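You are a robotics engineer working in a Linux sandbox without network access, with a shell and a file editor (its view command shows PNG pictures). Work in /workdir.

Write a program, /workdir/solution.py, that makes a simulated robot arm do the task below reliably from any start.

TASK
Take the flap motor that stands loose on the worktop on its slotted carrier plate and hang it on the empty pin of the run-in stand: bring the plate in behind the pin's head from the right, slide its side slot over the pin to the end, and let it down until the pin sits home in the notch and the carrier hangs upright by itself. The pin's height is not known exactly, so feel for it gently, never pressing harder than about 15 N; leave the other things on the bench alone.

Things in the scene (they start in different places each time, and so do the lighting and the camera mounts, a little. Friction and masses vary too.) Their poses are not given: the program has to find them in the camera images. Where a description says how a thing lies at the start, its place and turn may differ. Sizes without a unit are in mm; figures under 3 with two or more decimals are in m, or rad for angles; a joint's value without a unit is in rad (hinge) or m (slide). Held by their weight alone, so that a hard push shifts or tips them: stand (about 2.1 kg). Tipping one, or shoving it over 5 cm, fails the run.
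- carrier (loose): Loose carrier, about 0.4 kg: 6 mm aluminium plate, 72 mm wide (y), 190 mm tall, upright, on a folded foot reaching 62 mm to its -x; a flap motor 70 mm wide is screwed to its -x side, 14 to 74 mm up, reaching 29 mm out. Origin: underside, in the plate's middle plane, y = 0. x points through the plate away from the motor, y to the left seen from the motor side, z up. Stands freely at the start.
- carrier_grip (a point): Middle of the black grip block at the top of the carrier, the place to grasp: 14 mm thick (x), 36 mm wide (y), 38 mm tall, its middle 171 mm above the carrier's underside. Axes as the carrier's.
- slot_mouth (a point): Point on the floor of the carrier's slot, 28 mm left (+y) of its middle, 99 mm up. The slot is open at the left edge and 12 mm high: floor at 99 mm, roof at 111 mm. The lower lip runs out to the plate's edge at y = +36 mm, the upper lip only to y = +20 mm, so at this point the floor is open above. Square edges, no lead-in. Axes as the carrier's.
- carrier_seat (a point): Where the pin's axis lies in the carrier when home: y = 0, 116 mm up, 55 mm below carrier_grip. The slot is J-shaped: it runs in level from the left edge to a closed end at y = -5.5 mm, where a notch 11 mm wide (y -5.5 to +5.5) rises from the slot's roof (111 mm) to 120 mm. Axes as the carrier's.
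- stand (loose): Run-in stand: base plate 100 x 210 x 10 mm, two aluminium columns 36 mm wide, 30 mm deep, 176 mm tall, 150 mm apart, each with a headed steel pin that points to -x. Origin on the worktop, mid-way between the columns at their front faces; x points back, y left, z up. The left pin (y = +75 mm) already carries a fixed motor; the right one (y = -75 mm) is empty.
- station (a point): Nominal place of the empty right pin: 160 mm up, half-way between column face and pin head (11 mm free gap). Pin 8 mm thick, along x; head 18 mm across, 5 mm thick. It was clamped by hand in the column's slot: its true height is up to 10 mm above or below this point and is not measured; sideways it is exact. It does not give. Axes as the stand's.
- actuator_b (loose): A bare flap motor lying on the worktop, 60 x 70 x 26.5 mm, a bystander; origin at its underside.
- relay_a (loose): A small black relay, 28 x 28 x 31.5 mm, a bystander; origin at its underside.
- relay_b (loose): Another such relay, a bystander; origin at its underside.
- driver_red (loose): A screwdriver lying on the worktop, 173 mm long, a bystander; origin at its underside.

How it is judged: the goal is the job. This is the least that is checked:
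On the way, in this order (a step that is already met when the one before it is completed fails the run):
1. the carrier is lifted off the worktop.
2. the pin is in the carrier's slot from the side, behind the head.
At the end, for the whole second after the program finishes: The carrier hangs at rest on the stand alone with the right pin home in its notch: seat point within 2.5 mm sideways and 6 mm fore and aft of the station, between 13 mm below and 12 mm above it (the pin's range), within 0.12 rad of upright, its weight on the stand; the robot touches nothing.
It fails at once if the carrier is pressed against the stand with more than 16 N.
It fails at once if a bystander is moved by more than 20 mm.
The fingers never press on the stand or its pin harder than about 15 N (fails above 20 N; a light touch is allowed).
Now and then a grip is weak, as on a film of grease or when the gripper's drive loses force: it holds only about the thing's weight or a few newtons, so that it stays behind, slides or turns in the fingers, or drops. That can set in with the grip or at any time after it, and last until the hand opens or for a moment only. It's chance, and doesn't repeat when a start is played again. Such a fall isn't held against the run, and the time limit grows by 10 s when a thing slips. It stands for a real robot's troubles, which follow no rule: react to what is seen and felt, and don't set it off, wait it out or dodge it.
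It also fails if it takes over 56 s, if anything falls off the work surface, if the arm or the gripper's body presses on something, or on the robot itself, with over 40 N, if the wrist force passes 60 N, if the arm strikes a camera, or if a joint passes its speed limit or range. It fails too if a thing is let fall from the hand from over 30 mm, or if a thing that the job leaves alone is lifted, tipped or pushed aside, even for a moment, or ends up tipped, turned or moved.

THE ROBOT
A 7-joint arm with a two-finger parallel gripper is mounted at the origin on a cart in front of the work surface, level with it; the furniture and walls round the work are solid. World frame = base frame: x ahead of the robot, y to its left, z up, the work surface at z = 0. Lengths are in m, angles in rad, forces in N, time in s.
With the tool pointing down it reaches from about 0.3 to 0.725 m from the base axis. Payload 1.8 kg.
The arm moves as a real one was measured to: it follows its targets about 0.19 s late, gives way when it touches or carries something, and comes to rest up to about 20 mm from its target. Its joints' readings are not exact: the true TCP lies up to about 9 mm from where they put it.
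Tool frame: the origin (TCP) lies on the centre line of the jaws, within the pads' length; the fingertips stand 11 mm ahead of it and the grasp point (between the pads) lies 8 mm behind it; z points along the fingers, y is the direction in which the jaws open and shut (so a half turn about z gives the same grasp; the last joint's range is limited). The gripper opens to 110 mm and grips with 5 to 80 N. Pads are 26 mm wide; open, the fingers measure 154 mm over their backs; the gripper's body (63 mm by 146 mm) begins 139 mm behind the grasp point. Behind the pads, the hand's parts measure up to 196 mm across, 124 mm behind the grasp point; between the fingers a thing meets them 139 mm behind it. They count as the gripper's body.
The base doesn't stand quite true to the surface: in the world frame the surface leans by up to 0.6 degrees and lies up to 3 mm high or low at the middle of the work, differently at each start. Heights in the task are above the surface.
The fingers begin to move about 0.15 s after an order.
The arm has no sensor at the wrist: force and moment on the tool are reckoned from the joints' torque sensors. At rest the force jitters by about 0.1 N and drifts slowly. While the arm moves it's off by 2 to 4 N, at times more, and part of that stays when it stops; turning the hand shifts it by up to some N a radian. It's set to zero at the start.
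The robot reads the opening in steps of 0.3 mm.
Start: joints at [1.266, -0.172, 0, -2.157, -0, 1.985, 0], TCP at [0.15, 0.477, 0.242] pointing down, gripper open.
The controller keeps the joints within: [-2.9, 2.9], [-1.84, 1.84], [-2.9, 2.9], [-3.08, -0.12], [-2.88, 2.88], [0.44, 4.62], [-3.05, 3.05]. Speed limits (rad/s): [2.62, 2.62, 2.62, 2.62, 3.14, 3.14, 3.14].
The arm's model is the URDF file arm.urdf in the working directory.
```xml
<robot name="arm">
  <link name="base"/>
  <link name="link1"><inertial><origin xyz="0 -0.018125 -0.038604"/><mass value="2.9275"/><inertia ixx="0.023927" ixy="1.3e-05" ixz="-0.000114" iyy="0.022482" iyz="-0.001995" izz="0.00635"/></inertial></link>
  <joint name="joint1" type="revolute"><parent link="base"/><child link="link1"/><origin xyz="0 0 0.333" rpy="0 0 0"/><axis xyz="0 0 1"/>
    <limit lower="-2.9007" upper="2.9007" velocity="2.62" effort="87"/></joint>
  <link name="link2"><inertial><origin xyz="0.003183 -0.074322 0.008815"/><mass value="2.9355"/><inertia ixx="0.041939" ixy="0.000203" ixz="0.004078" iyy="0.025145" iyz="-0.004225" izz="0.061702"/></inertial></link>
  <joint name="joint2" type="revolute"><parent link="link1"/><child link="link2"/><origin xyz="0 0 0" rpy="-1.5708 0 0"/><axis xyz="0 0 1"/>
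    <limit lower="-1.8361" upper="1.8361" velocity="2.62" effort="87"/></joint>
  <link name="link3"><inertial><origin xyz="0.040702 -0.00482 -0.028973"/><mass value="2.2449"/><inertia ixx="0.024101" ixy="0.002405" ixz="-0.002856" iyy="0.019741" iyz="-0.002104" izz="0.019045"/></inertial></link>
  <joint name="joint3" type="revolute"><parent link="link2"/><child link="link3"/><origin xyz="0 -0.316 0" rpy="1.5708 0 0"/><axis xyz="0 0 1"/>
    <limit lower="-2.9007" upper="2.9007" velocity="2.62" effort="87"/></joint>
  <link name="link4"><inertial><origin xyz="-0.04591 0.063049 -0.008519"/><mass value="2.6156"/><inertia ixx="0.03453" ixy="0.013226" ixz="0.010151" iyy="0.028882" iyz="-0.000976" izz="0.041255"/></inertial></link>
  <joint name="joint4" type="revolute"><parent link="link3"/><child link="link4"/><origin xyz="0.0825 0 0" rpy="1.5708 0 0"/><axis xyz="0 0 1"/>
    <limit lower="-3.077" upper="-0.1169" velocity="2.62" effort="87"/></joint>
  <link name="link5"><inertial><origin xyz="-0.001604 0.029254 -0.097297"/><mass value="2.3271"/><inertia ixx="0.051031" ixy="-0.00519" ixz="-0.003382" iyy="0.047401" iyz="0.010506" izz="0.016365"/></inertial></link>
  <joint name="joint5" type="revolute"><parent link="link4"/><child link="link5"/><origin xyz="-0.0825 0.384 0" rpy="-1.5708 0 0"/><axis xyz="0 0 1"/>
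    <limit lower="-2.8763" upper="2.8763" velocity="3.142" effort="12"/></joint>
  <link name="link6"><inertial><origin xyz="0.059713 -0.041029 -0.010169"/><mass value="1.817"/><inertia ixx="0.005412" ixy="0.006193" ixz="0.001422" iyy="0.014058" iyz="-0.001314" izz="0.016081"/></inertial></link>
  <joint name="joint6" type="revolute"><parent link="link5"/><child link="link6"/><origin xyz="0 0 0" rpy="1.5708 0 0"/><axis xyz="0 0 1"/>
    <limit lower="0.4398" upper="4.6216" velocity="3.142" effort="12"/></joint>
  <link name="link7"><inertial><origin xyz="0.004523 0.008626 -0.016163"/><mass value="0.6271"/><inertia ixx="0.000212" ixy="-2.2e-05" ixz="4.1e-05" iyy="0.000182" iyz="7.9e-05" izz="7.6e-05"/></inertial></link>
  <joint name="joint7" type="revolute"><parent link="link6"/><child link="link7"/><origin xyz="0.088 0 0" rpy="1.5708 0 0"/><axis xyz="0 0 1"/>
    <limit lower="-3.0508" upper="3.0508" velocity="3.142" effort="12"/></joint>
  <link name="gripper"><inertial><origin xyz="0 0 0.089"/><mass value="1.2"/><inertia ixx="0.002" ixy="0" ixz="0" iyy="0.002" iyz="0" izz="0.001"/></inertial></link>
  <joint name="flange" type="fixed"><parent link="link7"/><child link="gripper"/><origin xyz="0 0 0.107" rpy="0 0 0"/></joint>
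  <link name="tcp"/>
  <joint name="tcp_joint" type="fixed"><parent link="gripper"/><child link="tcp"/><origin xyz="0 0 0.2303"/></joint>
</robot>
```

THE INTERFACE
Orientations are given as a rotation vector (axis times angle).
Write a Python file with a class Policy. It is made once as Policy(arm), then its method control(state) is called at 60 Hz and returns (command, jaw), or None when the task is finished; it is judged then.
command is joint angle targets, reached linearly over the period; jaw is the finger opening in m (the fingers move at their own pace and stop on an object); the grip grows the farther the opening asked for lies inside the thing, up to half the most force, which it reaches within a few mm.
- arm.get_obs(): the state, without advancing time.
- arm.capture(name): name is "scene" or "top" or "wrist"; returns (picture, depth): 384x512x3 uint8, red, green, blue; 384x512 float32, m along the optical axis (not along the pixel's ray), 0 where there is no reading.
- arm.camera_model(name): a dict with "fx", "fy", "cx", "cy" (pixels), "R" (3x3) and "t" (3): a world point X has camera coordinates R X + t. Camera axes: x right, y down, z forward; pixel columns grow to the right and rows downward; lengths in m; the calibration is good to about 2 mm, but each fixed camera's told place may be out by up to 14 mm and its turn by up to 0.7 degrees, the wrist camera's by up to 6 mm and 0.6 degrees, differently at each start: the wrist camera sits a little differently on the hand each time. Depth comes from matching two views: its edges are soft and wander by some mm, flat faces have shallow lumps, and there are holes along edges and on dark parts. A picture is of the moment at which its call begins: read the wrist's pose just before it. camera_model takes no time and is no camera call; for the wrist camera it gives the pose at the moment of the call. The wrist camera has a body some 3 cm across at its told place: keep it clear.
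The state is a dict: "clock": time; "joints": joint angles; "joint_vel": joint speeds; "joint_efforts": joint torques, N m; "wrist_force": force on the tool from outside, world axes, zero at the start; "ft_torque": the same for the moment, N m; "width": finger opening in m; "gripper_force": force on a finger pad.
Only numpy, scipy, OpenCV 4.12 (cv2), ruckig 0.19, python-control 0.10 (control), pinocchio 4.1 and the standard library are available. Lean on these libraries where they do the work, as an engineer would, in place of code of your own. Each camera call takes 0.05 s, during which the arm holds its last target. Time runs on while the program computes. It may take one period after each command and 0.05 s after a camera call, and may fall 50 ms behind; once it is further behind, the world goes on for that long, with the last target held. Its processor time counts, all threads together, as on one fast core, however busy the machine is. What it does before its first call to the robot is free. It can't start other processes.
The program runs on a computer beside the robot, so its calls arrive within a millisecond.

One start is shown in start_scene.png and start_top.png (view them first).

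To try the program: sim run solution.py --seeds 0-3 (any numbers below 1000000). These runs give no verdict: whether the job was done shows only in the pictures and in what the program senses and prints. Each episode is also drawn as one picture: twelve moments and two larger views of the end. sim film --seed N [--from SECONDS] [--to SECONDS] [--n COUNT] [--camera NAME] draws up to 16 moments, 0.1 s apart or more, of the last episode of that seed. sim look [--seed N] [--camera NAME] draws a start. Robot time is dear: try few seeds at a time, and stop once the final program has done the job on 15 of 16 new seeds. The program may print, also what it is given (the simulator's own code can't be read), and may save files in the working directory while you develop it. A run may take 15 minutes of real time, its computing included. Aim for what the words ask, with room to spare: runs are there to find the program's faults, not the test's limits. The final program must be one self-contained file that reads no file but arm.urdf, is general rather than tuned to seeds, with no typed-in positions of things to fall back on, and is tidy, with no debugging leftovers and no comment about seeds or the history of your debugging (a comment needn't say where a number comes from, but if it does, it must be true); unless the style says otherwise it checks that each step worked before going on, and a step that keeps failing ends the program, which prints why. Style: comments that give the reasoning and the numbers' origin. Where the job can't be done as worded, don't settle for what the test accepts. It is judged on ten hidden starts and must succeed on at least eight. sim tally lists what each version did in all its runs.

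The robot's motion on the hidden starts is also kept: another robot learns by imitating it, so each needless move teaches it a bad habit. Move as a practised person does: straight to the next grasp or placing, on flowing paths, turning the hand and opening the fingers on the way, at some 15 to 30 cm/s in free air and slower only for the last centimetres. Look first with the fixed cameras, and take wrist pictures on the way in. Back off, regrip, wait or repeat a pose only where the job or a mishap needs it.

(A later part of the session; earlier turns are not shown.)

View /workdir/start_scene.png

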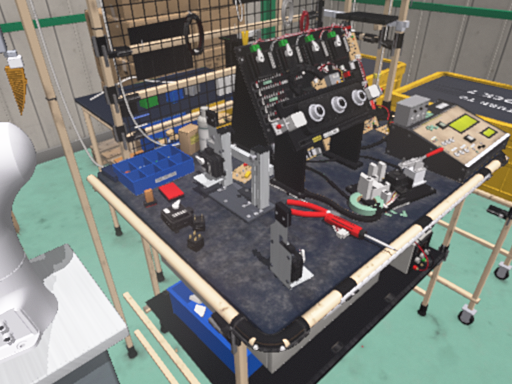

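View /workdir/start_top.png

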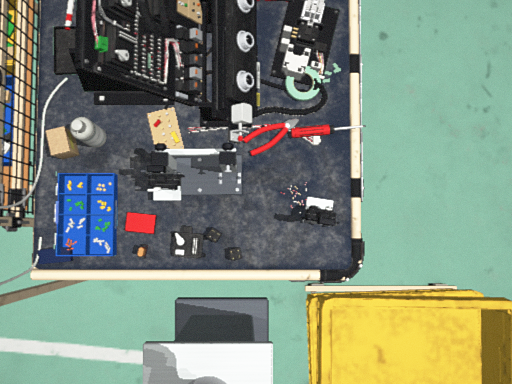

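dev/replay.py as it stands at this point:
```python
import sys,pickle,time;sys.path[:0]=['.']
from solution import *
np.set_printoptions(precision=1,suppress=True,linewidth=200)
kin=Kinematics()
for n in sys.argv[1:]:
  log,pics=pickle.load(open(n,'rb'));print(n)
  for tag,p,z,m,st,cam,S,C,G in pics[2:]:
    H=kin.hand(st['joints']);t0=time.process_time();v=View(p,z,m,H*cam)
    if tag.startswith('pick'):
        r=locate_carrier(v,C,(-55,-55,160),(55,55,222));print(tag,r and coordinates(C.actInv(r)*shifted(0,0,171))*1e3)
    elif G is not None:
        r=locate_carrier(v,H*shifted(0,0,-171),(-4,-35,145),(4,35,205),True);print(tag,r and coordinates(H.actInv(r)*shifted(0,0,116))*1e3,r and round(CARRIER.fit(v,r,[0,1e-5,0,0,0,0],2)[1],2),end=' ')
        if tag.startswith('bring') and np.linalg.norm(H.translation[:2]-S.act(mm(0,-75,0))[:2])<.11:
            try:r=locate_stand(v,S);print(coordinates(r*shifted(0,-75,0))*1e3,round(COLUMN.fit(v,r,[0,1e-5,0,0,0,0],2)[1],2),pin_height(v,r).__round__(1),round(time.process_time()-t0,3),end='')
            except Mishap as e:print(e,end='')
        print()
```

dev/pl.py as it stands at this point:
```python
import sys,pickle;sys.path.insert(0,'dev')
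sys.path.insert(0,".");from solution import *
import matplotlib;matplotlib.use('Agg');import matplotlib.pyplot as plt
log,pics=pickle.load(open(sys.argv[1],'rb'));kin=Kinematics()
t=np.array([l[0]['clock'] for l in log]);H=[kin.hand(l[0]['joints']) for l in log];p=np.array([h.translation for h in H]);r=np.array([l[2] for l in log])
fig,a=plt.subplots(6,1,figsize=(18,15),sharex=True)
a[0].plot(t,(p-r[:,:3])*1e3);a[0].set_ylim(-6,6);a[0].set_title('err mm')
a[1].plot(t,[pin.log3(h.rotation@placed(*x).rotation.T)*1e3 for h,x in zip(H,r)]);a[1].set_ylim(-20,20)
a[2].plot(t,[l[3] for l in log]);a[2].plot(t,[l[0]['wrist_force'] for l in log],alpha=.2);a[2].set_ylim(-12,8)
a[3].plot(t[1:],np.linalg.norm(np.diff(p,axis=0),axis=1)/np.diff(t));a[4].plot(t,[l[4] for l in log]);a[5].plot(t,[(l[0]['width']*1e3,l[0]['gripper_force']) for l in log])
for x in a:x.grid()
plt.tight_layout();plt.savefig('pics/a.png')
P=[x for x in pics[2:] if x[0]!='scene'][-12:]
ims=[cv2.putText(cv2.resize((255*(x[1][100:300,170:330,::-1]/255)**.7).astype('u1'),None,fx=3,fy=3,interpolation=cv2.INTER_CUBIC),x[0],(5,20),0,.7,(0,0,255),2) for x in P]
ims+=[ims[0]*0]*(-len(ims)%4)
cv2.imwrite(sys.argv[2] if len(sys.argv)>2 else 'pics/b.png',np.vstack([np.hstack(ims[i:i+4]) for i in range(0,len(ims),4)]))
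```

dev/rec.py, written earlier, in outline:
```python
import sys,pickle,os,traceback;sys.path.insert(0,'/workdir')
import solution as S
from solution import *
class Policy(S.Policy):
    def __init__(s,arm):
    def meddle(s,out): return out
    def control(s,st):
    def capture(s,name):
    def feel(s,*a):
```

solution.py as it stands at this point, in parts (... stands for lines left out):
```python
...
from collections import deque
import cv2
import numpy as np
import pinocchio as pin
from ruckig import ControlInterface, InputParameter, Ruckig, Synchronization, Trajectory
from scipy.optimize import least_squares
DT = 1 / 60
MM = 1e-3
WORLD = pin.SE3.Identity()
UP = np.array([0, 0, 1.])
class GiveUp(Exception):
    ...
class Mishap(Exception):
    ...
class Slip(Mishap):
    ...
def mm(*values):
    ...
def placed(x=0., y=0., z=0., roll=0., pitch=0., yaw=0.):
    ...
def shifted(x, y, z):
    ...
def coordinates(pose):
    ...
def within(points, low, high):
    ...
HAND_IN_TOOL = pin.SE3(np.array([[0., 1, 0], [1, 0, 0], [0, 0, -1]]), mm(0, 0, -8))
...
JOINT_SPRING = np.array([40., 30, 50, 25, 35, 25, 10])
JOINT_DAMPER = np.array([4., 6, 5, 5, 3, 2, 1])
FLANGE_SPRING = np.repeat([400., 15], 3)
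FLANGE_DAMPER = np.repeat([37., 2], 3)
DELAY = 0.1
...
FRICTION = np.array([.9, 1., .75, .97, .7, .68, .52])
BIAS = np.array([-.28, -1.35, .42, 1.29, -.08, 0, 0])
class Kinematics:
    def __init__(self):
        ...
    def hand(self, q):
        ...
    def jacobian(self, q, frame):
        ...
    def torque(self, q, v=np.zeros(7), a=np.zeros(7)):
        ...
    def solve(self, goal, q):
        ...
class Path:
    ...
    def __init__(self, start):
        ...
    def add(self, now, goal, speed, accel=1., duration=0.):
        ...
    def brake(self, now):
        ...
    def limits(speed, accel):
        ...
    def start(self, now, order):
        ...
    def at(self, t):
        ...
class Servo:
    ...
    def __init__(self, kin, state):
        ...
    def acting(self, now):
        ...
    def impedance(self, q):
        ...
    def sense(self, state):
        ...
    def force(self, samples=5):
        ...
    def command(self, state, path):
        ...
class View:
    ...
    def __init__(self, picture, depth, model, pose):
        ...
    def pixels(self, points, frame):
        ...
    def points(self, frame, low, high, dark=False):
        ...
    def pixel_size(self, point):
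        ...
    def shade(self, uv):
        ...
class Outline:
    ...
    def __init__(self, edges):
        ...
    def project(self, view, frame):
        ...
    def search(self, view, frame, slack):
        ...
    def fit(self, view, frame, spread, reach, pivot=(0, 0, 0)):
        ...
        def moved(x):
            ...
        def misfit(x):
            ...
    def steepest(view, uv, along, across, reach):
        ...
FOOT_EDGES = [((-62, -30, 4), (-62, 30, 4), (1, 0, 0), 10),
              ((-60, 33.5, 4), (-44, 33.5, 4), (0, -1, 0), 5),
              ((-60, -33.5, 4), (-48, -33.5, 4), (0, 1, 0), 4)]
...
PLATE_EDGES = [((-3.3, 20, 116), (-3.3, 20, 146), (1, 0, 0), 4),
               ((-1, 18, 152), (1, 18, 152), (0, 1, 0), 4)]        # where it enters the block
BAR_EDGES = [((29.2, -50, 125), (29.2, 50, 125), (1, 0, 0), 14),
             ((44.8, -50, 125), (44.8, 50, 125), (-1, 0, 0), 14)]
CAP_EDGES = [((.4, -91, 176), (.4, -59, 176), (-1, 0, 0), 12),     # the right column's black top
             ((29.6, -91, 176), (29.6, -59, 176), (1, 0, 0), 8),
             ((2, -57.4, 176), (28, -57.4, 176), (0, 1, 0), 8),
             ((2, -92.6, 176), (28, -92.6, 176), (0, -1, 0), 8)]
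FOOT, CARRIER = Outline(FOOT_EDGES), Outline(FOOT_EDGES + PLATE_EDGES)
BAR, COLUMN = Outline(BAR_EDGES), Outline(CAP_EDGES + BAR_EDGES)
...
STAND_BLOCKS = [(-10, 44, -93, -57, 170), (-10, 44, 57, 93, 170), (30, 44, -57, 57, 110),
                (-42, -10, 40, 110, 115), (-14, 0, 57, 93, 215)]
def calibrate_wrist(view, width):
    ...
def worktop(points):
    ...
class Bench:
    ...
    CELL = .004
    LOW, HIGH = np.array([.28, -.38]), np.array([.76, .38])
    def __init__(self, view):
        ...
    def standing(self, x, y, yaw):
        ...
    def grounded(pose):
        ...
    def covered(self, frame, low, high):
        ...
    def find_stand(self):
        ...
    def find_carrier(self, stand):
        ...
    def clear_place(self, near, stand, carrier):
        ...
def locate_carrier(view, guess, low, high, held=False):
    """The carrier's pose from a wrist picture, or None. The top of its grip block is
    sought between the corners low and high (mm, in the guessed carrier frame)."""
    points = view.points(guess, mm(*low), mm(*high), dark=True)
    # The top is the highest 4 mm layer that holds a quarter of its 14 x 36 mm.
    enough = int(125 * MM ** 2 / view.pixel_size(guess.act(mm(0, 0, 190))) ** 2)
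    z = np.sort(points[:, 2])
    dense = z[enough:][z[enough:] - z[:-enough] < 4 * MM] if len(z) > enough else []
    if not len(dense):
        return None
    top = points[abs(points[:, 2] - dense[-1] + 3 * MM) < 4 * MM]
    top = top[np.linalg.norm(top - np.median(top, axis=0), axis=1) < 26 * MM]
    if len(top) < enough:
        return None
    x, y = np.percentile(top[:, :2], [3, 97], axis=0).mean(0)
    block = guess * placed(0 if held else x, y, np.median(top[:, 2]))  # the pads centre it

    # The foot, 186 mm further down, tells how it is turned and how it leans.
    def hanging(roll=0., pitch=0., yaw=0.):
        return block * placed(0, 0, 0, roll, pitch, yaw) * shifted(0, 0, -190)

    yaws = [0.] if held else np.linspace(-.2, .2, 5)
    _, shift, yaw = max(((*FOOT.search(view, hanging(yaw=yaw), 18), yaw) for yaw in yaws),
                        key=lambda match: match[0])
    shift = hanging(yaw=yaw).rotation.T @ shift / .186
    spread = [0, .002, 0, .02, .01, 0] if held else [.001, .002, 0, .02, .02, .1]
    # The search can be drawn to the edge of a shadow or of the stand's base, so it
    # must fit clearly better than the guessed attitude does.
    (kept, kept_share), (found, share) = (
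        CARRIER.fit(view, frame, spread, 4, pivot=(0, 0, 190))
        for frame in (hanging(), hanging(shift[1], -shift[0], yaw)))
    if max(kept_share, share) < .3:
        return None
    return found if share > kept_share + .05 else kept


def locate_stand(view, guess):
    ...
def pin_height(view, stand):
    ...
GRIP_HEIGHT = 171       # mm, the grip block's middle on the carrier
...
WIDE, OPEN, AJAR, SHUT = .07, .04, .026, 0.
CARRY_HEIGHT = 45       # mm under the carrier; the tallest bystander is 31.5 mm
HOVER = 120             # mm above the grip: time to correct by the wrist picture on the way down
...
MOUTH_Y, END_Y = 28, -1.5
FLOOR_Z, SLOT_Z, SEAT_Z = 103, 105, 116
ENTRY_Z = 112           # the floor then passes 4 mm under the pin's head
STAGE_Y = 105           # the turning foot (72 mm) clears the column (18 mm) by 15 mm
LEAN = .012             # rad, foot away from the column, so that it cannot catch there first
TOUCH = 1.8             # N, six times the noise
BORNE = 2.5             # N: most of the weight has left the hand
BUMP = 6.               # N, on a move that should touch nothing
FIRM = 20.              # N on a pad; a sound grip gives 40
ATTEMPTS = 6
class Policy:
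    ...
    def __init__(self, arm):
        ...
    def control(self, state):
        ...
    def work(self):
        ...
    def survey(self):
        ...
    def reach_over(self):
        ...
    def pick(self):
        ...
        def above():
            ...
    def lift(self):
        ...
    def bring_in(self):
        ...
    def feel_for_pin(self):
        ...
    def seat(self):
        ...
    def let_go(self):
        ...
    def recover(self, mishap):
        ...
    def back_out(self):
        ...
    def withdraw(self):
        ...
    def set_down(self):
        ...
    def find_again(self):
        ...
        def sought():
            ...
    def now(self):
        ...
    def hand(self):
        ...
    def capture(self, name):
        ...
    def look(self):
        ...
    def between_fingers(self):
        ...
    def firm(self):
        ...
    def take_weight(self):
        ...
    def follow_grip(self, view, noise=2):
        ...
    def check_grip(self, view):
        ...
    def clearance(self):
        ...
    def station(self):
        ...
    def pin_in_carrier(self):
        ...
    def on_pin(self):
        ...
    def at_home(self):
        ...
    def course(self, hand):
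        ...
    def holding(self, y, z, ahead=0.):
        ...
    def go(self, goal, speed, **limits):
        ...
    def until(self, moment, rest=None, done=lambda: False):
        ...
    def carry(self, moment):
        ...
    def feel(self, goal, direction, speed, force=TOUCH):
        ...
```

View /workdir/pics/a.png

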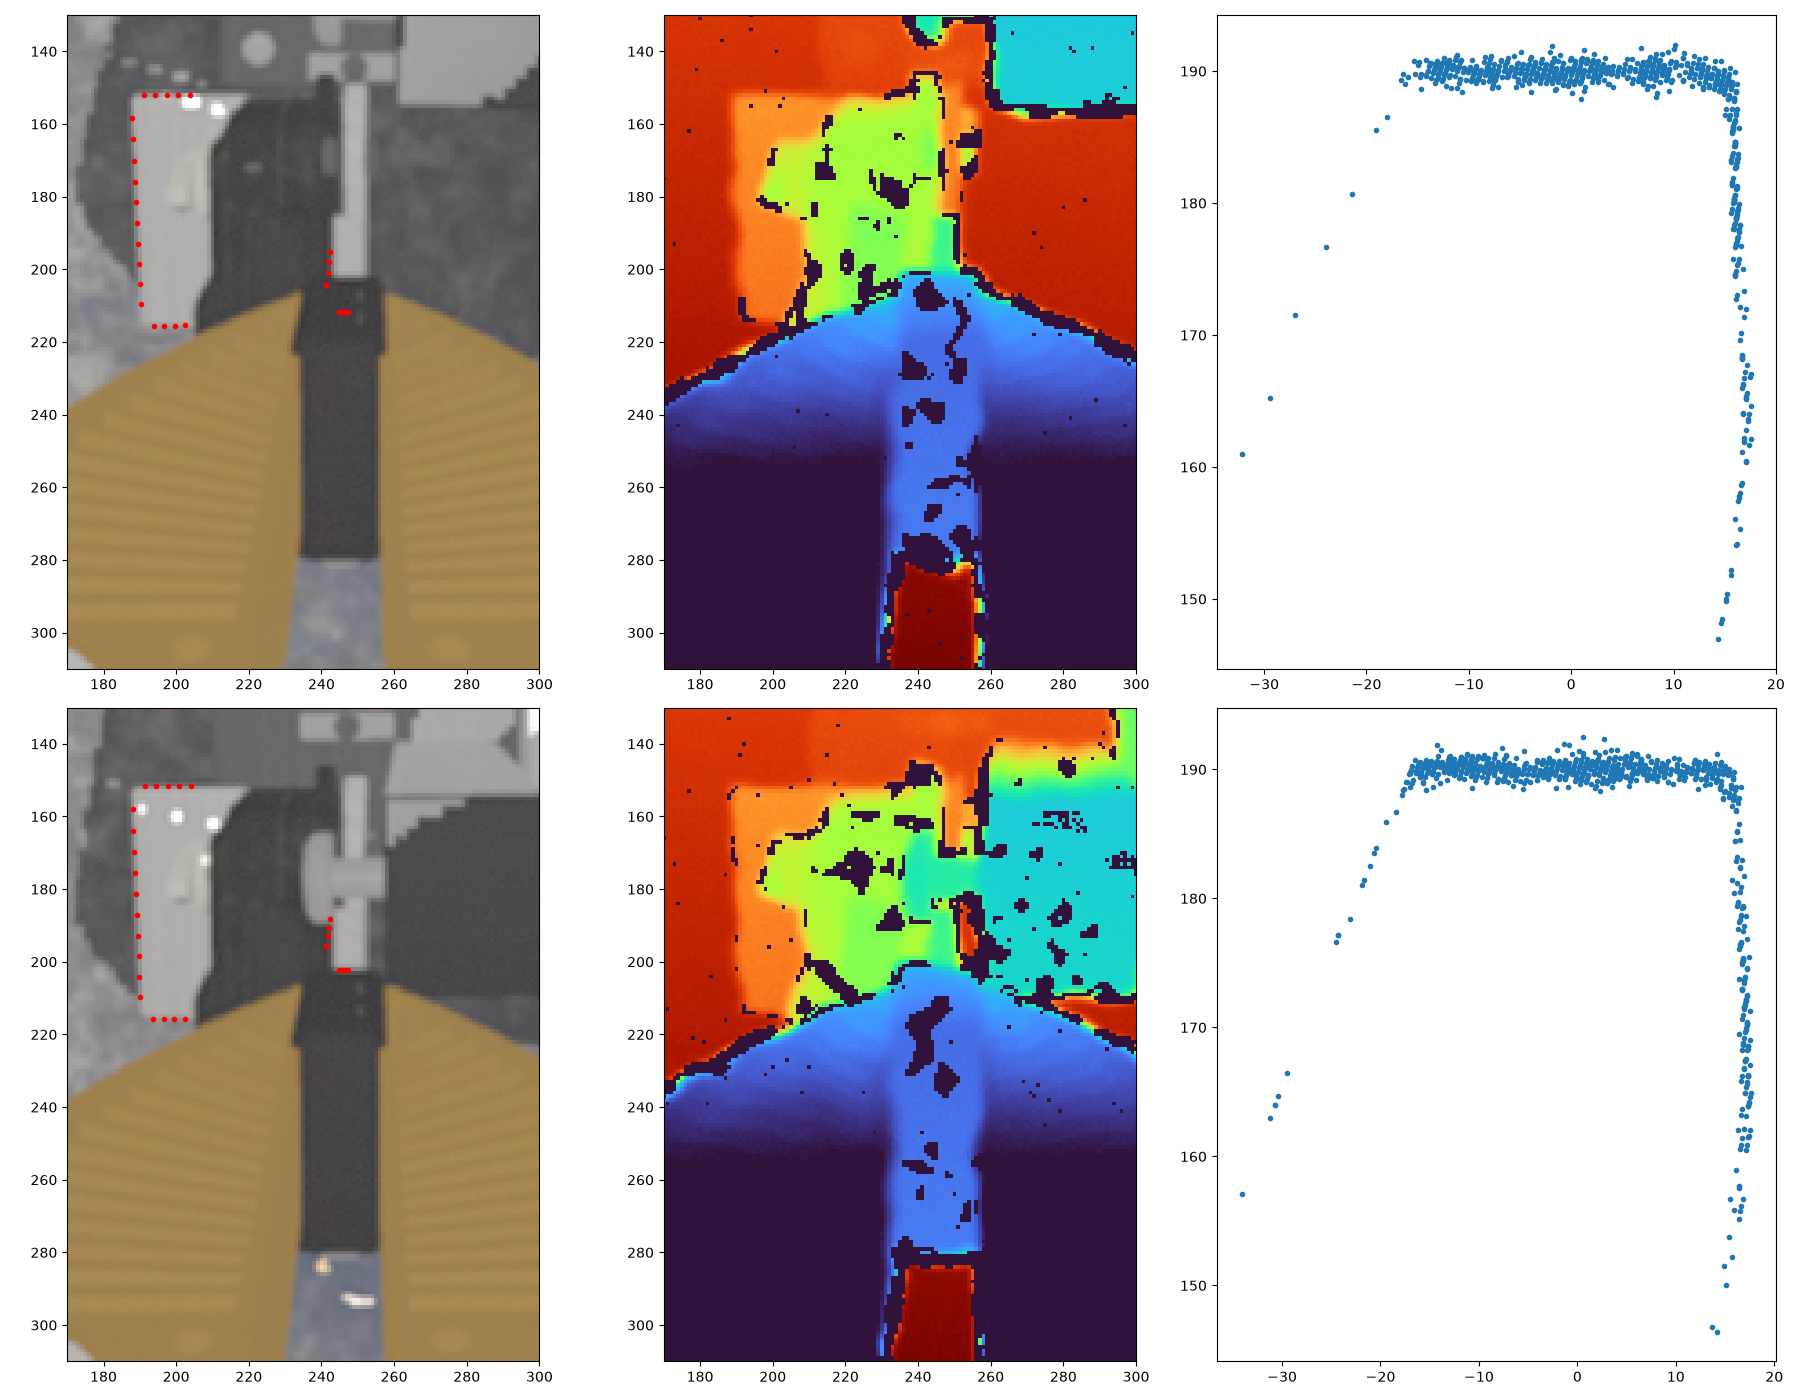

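```bash
cd /workdir; sed -i 's/CARRIER.fit(view, frame, spread, 4, pivot/CARRIER.fit(view, frame, spread, 8, pivot/' solution.py; OMP_NUM_THREADS=1 python3 dev/replay.py data/r_1638.pkl data/r_164[078].pkl | cut -c1-70; sim run dev/rec.py --seeds 4-9 | tee /tmp/o.txt
```

```text
data/r_1638.pkl
pick 3.4 [ 25.   17.3 181.8   2.6 -14.8 -18.6]
lift 5.0 [ -0.1   0.2 -55.6   4.    1.7   0. ] 0.93 
bring_in 5.6 [  0.    0.1 -60.1   1.1  -0.7  -0. ] 0.93 
recover 6.3 [ -0.1   0.3 -60.1   3.5   1.2   0. ] 0.93 
set_down 7.9 [ -0.6   0.  -60.1  -1.5   8.6   0. ] 0.93 
pick 8.8 [  0.9  -0.1 171.1   0.2   4.2  -3.1]
lift 9.7 [  0.1   0.7 -55.1   1.8  -1.9   0. ] 0.93 
bring_in 10.5 [  0.1   0.8 -55.1   2.1  -1.9   0. ] 0.93 [575.7   3.1 
bring_in 10.9 [  0.2   0.7 -55.1   0.7  -2.    0. ] 0.93 [575.6   4.3 
bring_in 11.4 [  0.1   0.7 -55.1   1.4  -1.8   0. ] 0.93 [574.9   4.8 
feel_for_pin 12.4 [  0.1   0.5 -55.1  -5.   -1.9   0. ] 0.93 
seat 14.0 [  0.1   0.  -55.2 -12.3  -1.6   0. ] 0.93 
seat 15.1 [  0.1   0.8 -55.    2.5  -1.    0. ] 0.89 
data/r_1640.pkl
pick 3.4 [-13.8  -0.8 159.3  -9.5  10.6 -24.3]
lift 5.0 [  0.1   0.6 -54.7  -9.7  -2.    0. ] 1.0 
bring_in 6.2 [  0.1   0.6 -54.6  -9.4  -1.6   0. ] 1.0 [ 548.6  -84.  
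bring_in 6.5 [  0.1   0.6 -54.6  -9.1  -1.7   0. ] 1.0 [ 548.9  -81.3 
bring_in 7.0 [  0.1   0.5 -54.7  -8.3  -1.8   0. ] 1.0 [ 548.6  -81.1 
feel_for_pin 8.1 [  0.2   0.1 -54.8 -14.2  -2.7   0. ] 1.0 
seat 9.6 [  0.2  -0.2 -54.7 -21.7  -3.    0. ] 1.0 
seat 10.8 [  0.2   0.1 -54.7 -16.4  -2.5   0. ] 1.0 
data/r_1647.pkl
pick 3.5 [ -2.6  -3.  165.   17.7  25.8 -33.6]
lift 5.1 [  0.1  -2.5 -55.1   1.   -1.4   0. ] 0.93 
bring_in 5.7 [  0.   -2.5 -55.2   1.   -0.4   0. ] 0.93 
bring_in 7.1 [  0.   -2.5 -55.1   0.6  -0.    0. ] 0.93 [547.1 -86.7  
bring_in 7.5 [ -0.   -2.5 -55.1   1.9   0.3   0. ] 0.96 [546.5 -84.2  
bring_in 8.0 [  0.   -2.4 -55.    2.4  -0.3   0. ] 0.96 [546.2 -84.2  
feel_for_pin 8.9 [  0.   -2.7 -55.1  -3.4  -0.4   0. ] 0.96 
seat 10.6 [ -0.   -3.3 -55.  -14.7   0.3   0. ] 0.96 
seat 11.7 [ -0.1  -2.5 -55.    2.5   1.2   0. ] 0.96 
data/r_1648.pkl
pick 3.1 [-17.7  -4.5 192.    9.9  33.1 -21.7]
pick 7.0 [-18.3  -4.9 191.7  10.6  30.5 -24.3]
pick 10.9 [-18.4  -4.5 191.8   7.4  29.6 -26.6]
pick 14.7 [-18.4  -4.5 191.3   7.5  30.5 -25.9]
lift 16.3 [  0.2  -0.7 -54.    0.9  -3.2  -0. ] 0.93 
bring_in 16.9 [  0.2  -0.7 -54.    0.5  -2.2   0. ] 0.93 the worktop i
recover 18.1 [  0.2  -0.8 -54.    0.4  -3.2   0. ] 0.96 
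bring_in 19.3 [  0.2  -0.7 -54.   -0.5  -2.6   0. ] 0.93 the worktop i
recover 19.6 [  0.2  -0.6 -54.    3.   -2.6   0. ] 0.93 
seed 4: ran (14.85 s)
  peaks (forces smoothed over 0.04 s; joint_speed as a share of its limit): {'wrist_N': 6.72, 'joint_speed': 0.66}
  printed:
      moved 1.7 at 5.0 [ 0.1 -1.4 -1.   3.3 -2.9 -0. ]
      feel 9.5 [0. 0. 1.] True [ -0.5  28.2 102.1] pin_z 158.7 [ 0.2 -0.4 -2.5]
      feel 11.2 [ 0.  1. -0.] True [  0.5  -1.7 104.6] pin_z 159.5 [-0.  -1.9 -0.1]
      feel 12.3 [-0. -0. -1.] True [  0.   -0.4 116.5] pin_z 159.5 [-0.4 -0.4  2.6]
    The carrier hangs on the pin, felt 159.5 mm up.
    data/r_1929.pkl final pin [ -2.2   1.2 116.6] rpy [ 2.6 -4.   4.3] load 3.854677918547062
seed 5: ran (15.27 s)
  peaks (forces smoothed over 0.04 s; joint_speed as a share of its limit): {'wrist_N': 6.1, 'joint_speed': 0.67}
  printed:
      moved 0.8 at 5.2 [ 0.  -0.6 -0.4  3.5 -2.2 -0. ]
      feel 9.9 [0. 0. 1.] True [ -0.3  28.  102.2] pin_z 163.7 [ 0.2  0.4 -2.8]
      feel 11.6 [ 0.  1. -0.] True [  0.9  -2.  105. ] pin_z 164.5 [-0.3 -1.8  0.2]
      feel 12.7 [-0. -0. -1.] True [ -0.3   0.  116.7] pin_z 164.5 [-0.4 -0.1  2.5]
    The carrier hangs on the pin, felt 164.5 mm up.
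    data/r_1933.pkl final pin [ -2.6   1.4 116.7] rpy [2.8 0.1 0.5] load 3.0043867704649614
seed 6: ran (12.85 s)
  peaks (forces smoothed over 0.04 s; joint_speed as a share of its limit): {'wrist_N': 6.7, 'joint_speed': 0.35}
  printed:
      moved 2.8 at 4.9 [-0.   2.9 -0.9 -1.   0.   0. ]
      feel 7.5 [0. 0. 1.] True [ -0.1  28.  102.5] pin_z 158.6 [ 0.1 -0.2 -1.9]
      feel 9.2 [-0.  1. -0.] True [ -0.2  -2.  105.2] pin_z 159.1 [-0.  -2.  -0.2]
      feel 10.3 [-0. -0. -1.] True [  0.1  -0.4 116.5] pin_z 159.1 [-1.  -0.4  3.2]
    The carrier hangs on the pin, felt 159.1 mm up.
    data/r_1926.pkl final pin [ -1.8   1.9 116.4] rpy [-7.2 -6.  -2.7] load 3.270041875202082
seed 7: ran (14.47 s)
  peaks (forces smoothed over 0.04 s; joint_speed as a share of its limit): {'wrist_N': 6.61, 'joint_speed': 0.64}
  printed:
      moved 1.8 at 5.2 [ 0.  -1.5 -0.  -1.2 -2.2  0. ]
      feel 9.1 [0. 0. 1.] True [ -0.6  27.8 102.2] pin_z 155.8 [-0.1 -0.1 -2.6]
      feel 10.8 [ 0.  1. -0.] True [  0.2  -1.8 105. ] pin_z 156.6 [-0.2 -1.8  0.3]
      feel 11.9 [-0. -0. -1.] True [ -0.2  -0.  116.6] pin_z 156.6 [-0.8 -0.3  4. ]
    The carrier hangs on the pin, felt 156.6 mm up.
    data/r_1927.pkl final pin [ -2.8   1.7 116.8] rpy [-5.9 -1.  -2.1] load 3.5185074490540424
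seed 8: ran (14.03 s)
  peaks (forces smoothed over 0.04 s; joint_speed as a share of its limit): {'wrist_N': 6.14, 'joint_speed': 0.65}
  printed:
      moved 2.9 at 4.8 [ 0.  -3.3  0.3  5.2 -1.2  0. ]
      feel 8.7 [0. 0. 1.] True [ -0.2  28.1 101.8] pin_z 167.0 [ 0.3 -0.3 -2.6]
      feel 10.3 [-0.  1. -0.] True [ -0.3  -1.4 105.4] pin_z 168.2 [-0.  -2.2 -0.2]
      feel 11.5 [-0. -0. -1.] True [  0.2   0.  116.6] pin_z 168.2 [-1.1 -0.4  3.7]
    The carrier hangs on the pin, felt 168.2 mm up.
    data/r_1958.pkl final pin [ -2.4   1.1 116.9] rpy [ 3.8 -2.3 -0.4] load 3.1157869474323587
seed 9: ran (13.22 s)
  peaks (forces smoothed over 0.04 s; joint_speed as a share of its limit): {'wrist_N': 7.78, 'joint_speed': 0.6}
  printed:
      moved 0.8 at 5.0 [  0.   -0.2  -0.6 -10.5  -1.4   0. ]
      feel 7.9 [0. 0. 1.] True [ -0.6  28.2 102.6] pin_z 164.1 [ 0.3 -0.5 -2.2]
      feel 9.6 [-0.  1. -0.] True [ -0.6  -0.8 105.5] pin_z 164.5 [ 0.  -2.2 -0.2]
      feel 10.7 [-0. -0. -1.] True [  0.2   0.2 116.4] pin_z 164.5 [-0.4 -0.4  3.8]
    The carrier hangs on the pin, felt 164.5 mm up.
    data/r_1966.pkl final pin [ -1.5   1.3 116.6] rpy [17.3 -8.5 -8.5] load 4.2121575917159335
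seed 4 drawn, picture: /workdir/pics/film_30_4.png
seed 5 drawn, picture: /workdir/pics/film_30_5.png
seed 6 drawn, picture: /workdir/pics/film_30_6.png
seed 7 drawn, picture: /workdir/pics/film_30_7.png
seed 8 drawn, picture: /workdir/pics/film_30_8.png
seed 9 drawn, picture: /workdir/pics/film_30_9.png
6 run
```

```bash
cd /workdir; python3 dev/pl.py data/r_1933.pkl; python3 - <<'E'
import sys,pickle;sys.path[:0]=['.']
from solution import *
np.set_printoptions(precision=1,suppress=True,linewidth=200)
kin=Kinematics()
for n in (1929,1933,1926,1927,1958,1966):
    log,pics=pickle.load(open(f'data/r_{n}.pkl','rb'));v=np.array([l[0]['joint_vel'] for l in log]);f=np.array([l[3] for l in log])
    tag,p,z,m,st,cam,S,C,G=pics[-1];V=View(p,z,m,kin.hand(st['joints'])*cam);S2=locate_stand(V,S);C2=locate_carrier(V,C,(-15,-35,175),(15,35,205))
    print(n,abs(v).max(0).round(2).tolist(),'seat in stand, one picture',coordinates(S2.actInv(C2)*shifted(0,0,116))*1e3+[5.5,75,0,0,0,0])
E
```

View /workdir/pics/a.png

View /workdir/pics/b.png

```text
1929 [0.84, 0.92, 0.01, 0.61, 0.11, 0.47, 2.06] seat in stand, one picture [  2.   -0.3 158.2   2.9  -2.6   4.9]
1933 [0.84, 0.92, 0.01, 0.61, 0.09, 0.48, 2.11] seat in stand, one picture [  2.5  -1.3 163.3   2.1   0.1   8.5]
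1926 [0.84, 0.92, 0.01, 0.67, 0.1, 0.42, 1.0] seat in stand, one picture [  1.8  -0.5 157.6  -7.9  -5.5  -3.8]
1927 [0.85, 0.92, 0.02, 0.72, 0.06, 0.48, 2.01] seat in stand, one picture [  2.2  -0.6 155.4  -6.1  -0.1  -3.3]
1958 [0.84, 0.92, 0.01, 0.61, 0.07, 0.49, 2.03] seat in stand, one picture [  1.9  -0.9 167.3   2.   -1.6   3.6]
1966 [0.85, 0.92, 0.01, 0.7, 0.18, 0.41, 1.89] seat in stand, one picture [  1.3  -2.  163.6  17.8  -8.1  -6.2]
```

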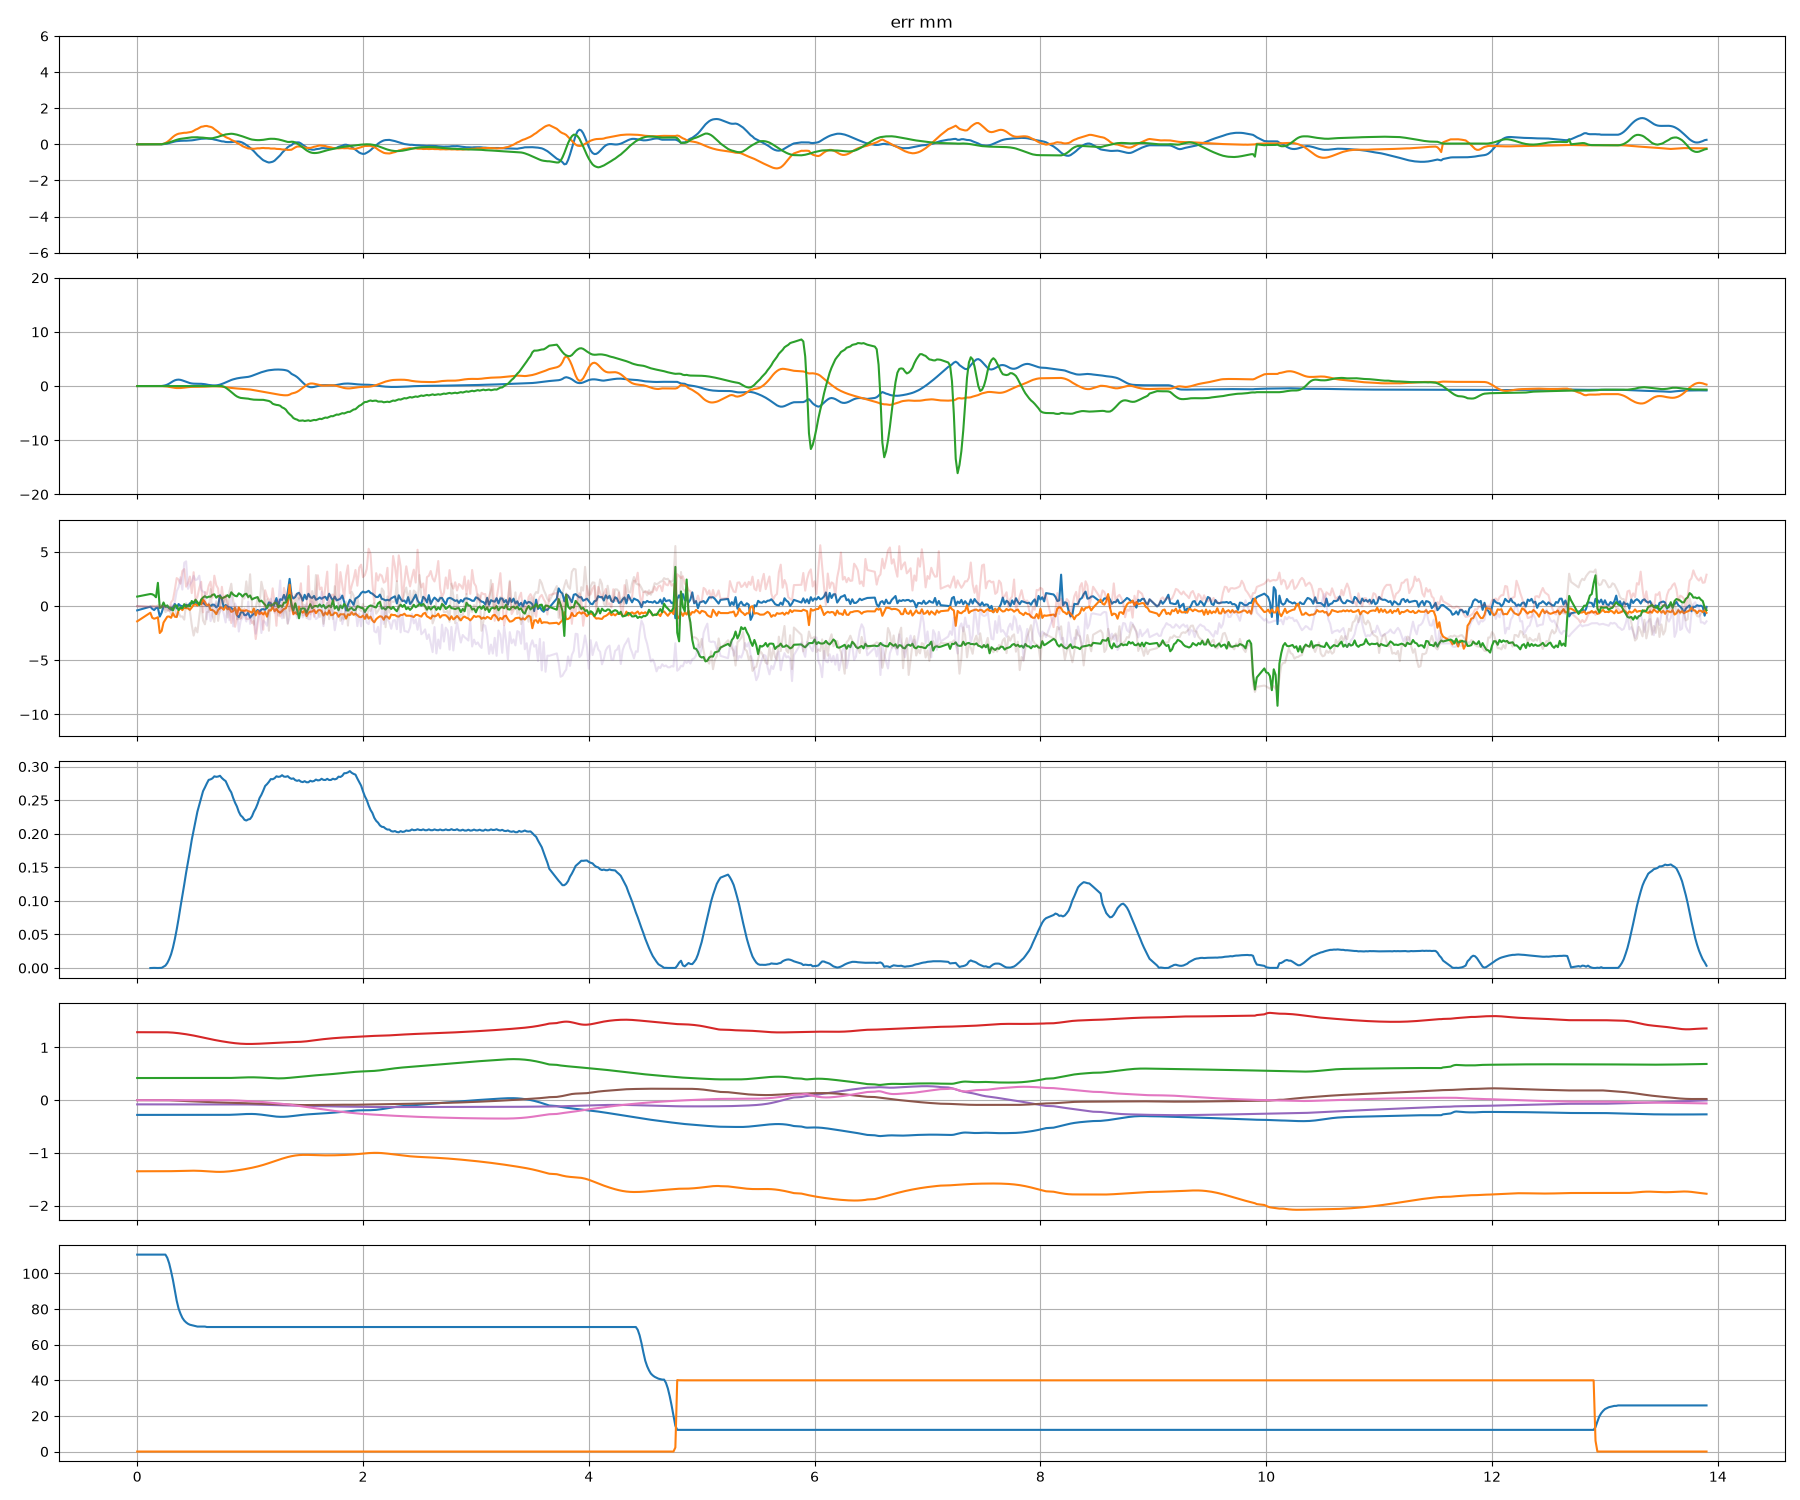

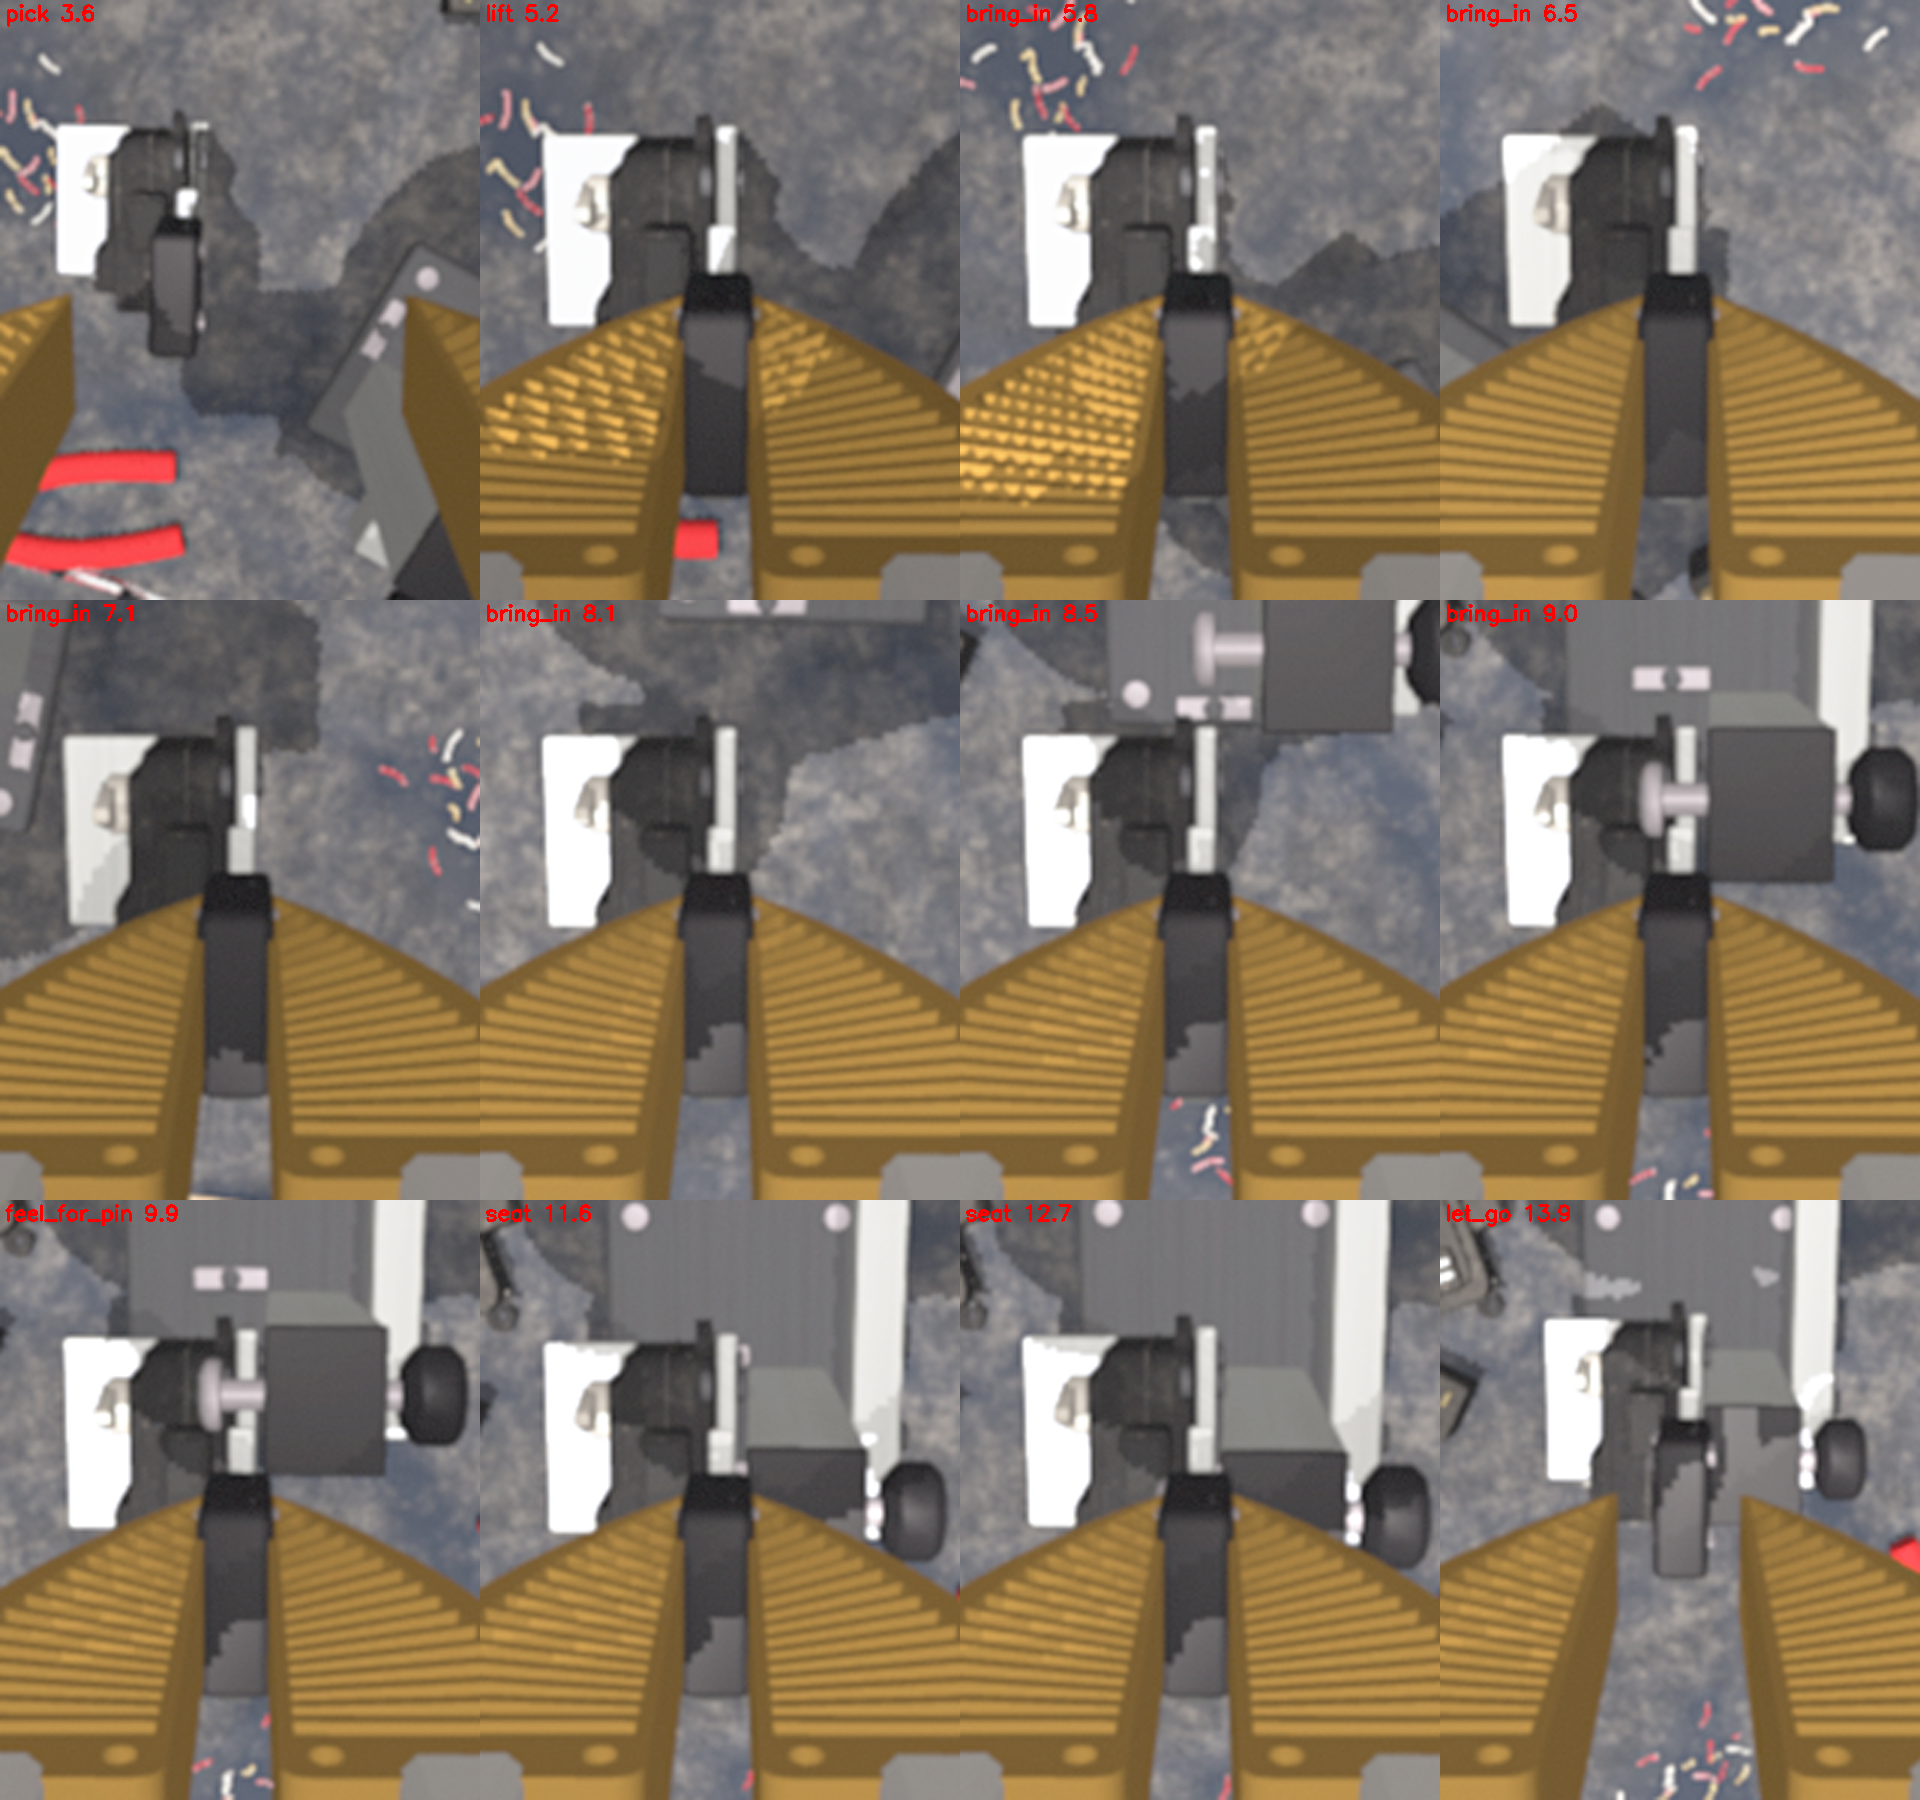

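```bash
cd /workdir; cat > dev/inj_base.py <<'E'
import sys;sys.path.insert(0,'/workdir/dev')
import rec
from rec import *
class Base(rec.Policy):
    """slackens the jaws from a trigger until the program opens them; hides it from the force reading, like grease"""
    slack=.0137;on=False;used=False;t0=None
    def firm(s): return s.on or super().firm()
    def meddle(s,out):
        q,j=out
        if not s.used and j==0 and s.trigger(): s.on=s.used=True;s.t0=s.now;print('  INJECT at %.1f'%s.now)
        if s.on and j>0: s.on=False
        if s.on and 0.5<s.now-s.t0<.52:print('  pad force',s.state['gripper_force'],s.state['width'])
        return q,(s.slack if s.on else j)
E
mk(){ printf "import sys;sys.path.insert(0,'/workdir/dev')\nfrom inj_base import *\nclass Policy(Base):\n    slack=$3\n    def trigger(s): return $2\n" > dev/inj_$1.py; }
mk a "s.grip is not None" .0138
mk b "s.grip is not None and s.clearance()>.04" .0138
mk c "s.grip is not None and abs(s.pin_in_carrier()[1]-28)<8 and abs(s.pin_in_carrier()[0])<4" .0138
mk d "s.grip is not None and s.on_pin()" .0138
for p in a:10 b:7 c:12 d:13; do sim run dev/inj_${p%:*}.py --seeds ${p#*:}; done
```

```text
seed 10: ran (15.37 s)
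  peaks (forces smoothed over 0.04 s; joint_speed as a share of its limit): {'wrist_N': 6.6, 'joint_speed': 0.67}
  printed:
      INJECT at 4.7
      moved 3.1 at 5.2 [ 0.1 -2.7 -0.5  2.1 -4.4  0. ]
      pad force 3.600371964275837 0.013986
      feel 9.6 [0. 0. 1.] True [  0.6  28.4 101.6] pin_z 162.3 [ 0.3 -0.1 -2. ]
      feel 11.7 [ 0.  1. -0.] False [ -0.1  -4.7 105. ] pin_z 163.7 [-0.5 -1.7  0.1]
      moved 3.1 at 11.7 [ -0.   -2.5  -1.3 -55.5   2.3  -0.1]
      feel 12.8 [-0. -0. -1.] True [  0.   -0.4 117.1] pin_z 163.7 [-0.7 -0.2  3.5]
    The carrier hangs on the pin, felt 163.7 mm up.
    data/r_2079.pkl final pin [ -1.4   1.1 117.6] rpy [ 4.2  5.  -1.1] load 3.983441299280663
seed 10 drawn, picture: /workdir/pics/film_31_10.png
1 run
seed 7: ran (14.88 s)
  peaks (forces smoothed over 0.04 s; joint_speed as a share of its limit): {'wrist_N': 5.78, 'joint_speed': 0.64}
  printed:
      moved 1.8 at 5.2 [ 0.  -1.5 -0.  -1.2 -2.2  0. ]
      INJECT at 5.4
      pad force 2.8294752538204193 0.013986
      feel 9.2 [0. 0. 1.] True [ -0.2  28.  101.7] pin_z 155.8 [-0. -0. -2.]
      feel 11.2 [ 0.  1. -0.] False [ -0.   -4.8 104.9] pin_z 157.1 [-0.4 -1.7  0.4]
      moved 3.6 at 11.2 [  0.1  -1.5  -1.2 -63.4  -5.3   0. ]
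      feel 12.3 [-0. -0. -1.] True [ -0.3  -0.2 117.2] pin_z 157.1 [-0.6 -0.5  3.5]
    The carrier hangs on the pin, felt 157.1 mm up.
    data/r_2098.pkl final pin [ -2.4   1.3 117.5] rpy [-7.6 -0.4  4.4] load 3.5074247328806245
seed 7 drawn, picture: /workdir/pics/film_32_7.png
1 run
seed 12: ran (14.23 s)
  peaks (forces smoothed over 0.04 s; joint_speed as a share of its limit): {'wrist_N': 6.12, 'joint_speed': 0.51}
  printed:
      moved 2.4 at 5.2 [-0.   2.  -1.3 -0.3  1.6  0. ]
      INJECT at 6.8
      pad force 3.18542517721653 0.013986
      feel 8.3 [0. 0. 1.] False [  0.2  28.3 101.5] pin_z 153.6 [ 0.3 -0.3 -1.4]
      moved 1.8 at 8.3 [-0.   2.  -1.3 -0.3  1.6  0. ]
      feel 8.5 [0. 0. 1.] True [  0.2  28.3 101.2] pin_z 153.6 [ 0.1 -0.3 -1.9]
      moved 2.0 at 8.6 [-0.   2.  -1.3 -0.3  1.6  0. ]
      feel 10.6 [ 0.  1. -0.] False [ -0.1  -5.5 105.3] pin_z 155.5 [ 0.  -1.3 -0.1]
      moved 4.4 at 10.6 [  0.1   2.2  -3.8 -69.2  -3.6  -0.1]
      feel 11.7 [-0. -0. -1.] True [  0.   -0.1 118.5] pin_z 155.5 [-0.4 -0.3  2.8]
    The carrier hangs on the pin, felt 155.5 mm up.
    data/r_2119.pkl final pin [ -1.3   1.2 118.1] rpy [ -5.7  -2.7 -20.4] load 3.5605757609127564
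seed 12 drawn, picture: /workdir/pics/film_33_12.png
1 run
seed 13: ran (14.95 s)
  peaks (forces smoothed over 0.04 s; joint_speed as a share of its limit): {'wrist_N': 7.29, 'joint_speed': 0.64}
  printed:
      moved 2.8 at 5.0 [ 0.1 -2.7 -1.1  2.3 -5.   0. ]
      feel 9.3 [0. 0. 1.] True [ -0.5  27.9 102.3] pin_z 165.3 [ 0.3  0.  -2.6]
      INJECT at 10.0
      pad force 2.8180864825844765 0.013986
      feel 11.2 [ 0.  1. -0.] True [  0.3  -5.1 105. ] pin_z 166.0 [-0.3 -1.8  0.3]
      moved 3.3 at 11.3 [  0.2  -2.9  -1.8 -53.6  -9.   -0.2]
      feel 12.4 [-0. -0. -1.] True [ -0.4   0.5 117. ] pin_z 166.0 [-0.3 -0.5  3.1]
    The carrier hangs on the pin, felt 166.0 mm up.
    data/r_2138.pkl final pin [ -2.    0.8 116.8] rpy [  3.7  -7.4 -10.5] load 4.055275782950372
seed 13 drawn, picture: /workdir/pics/film_34_13.png
1 run
```

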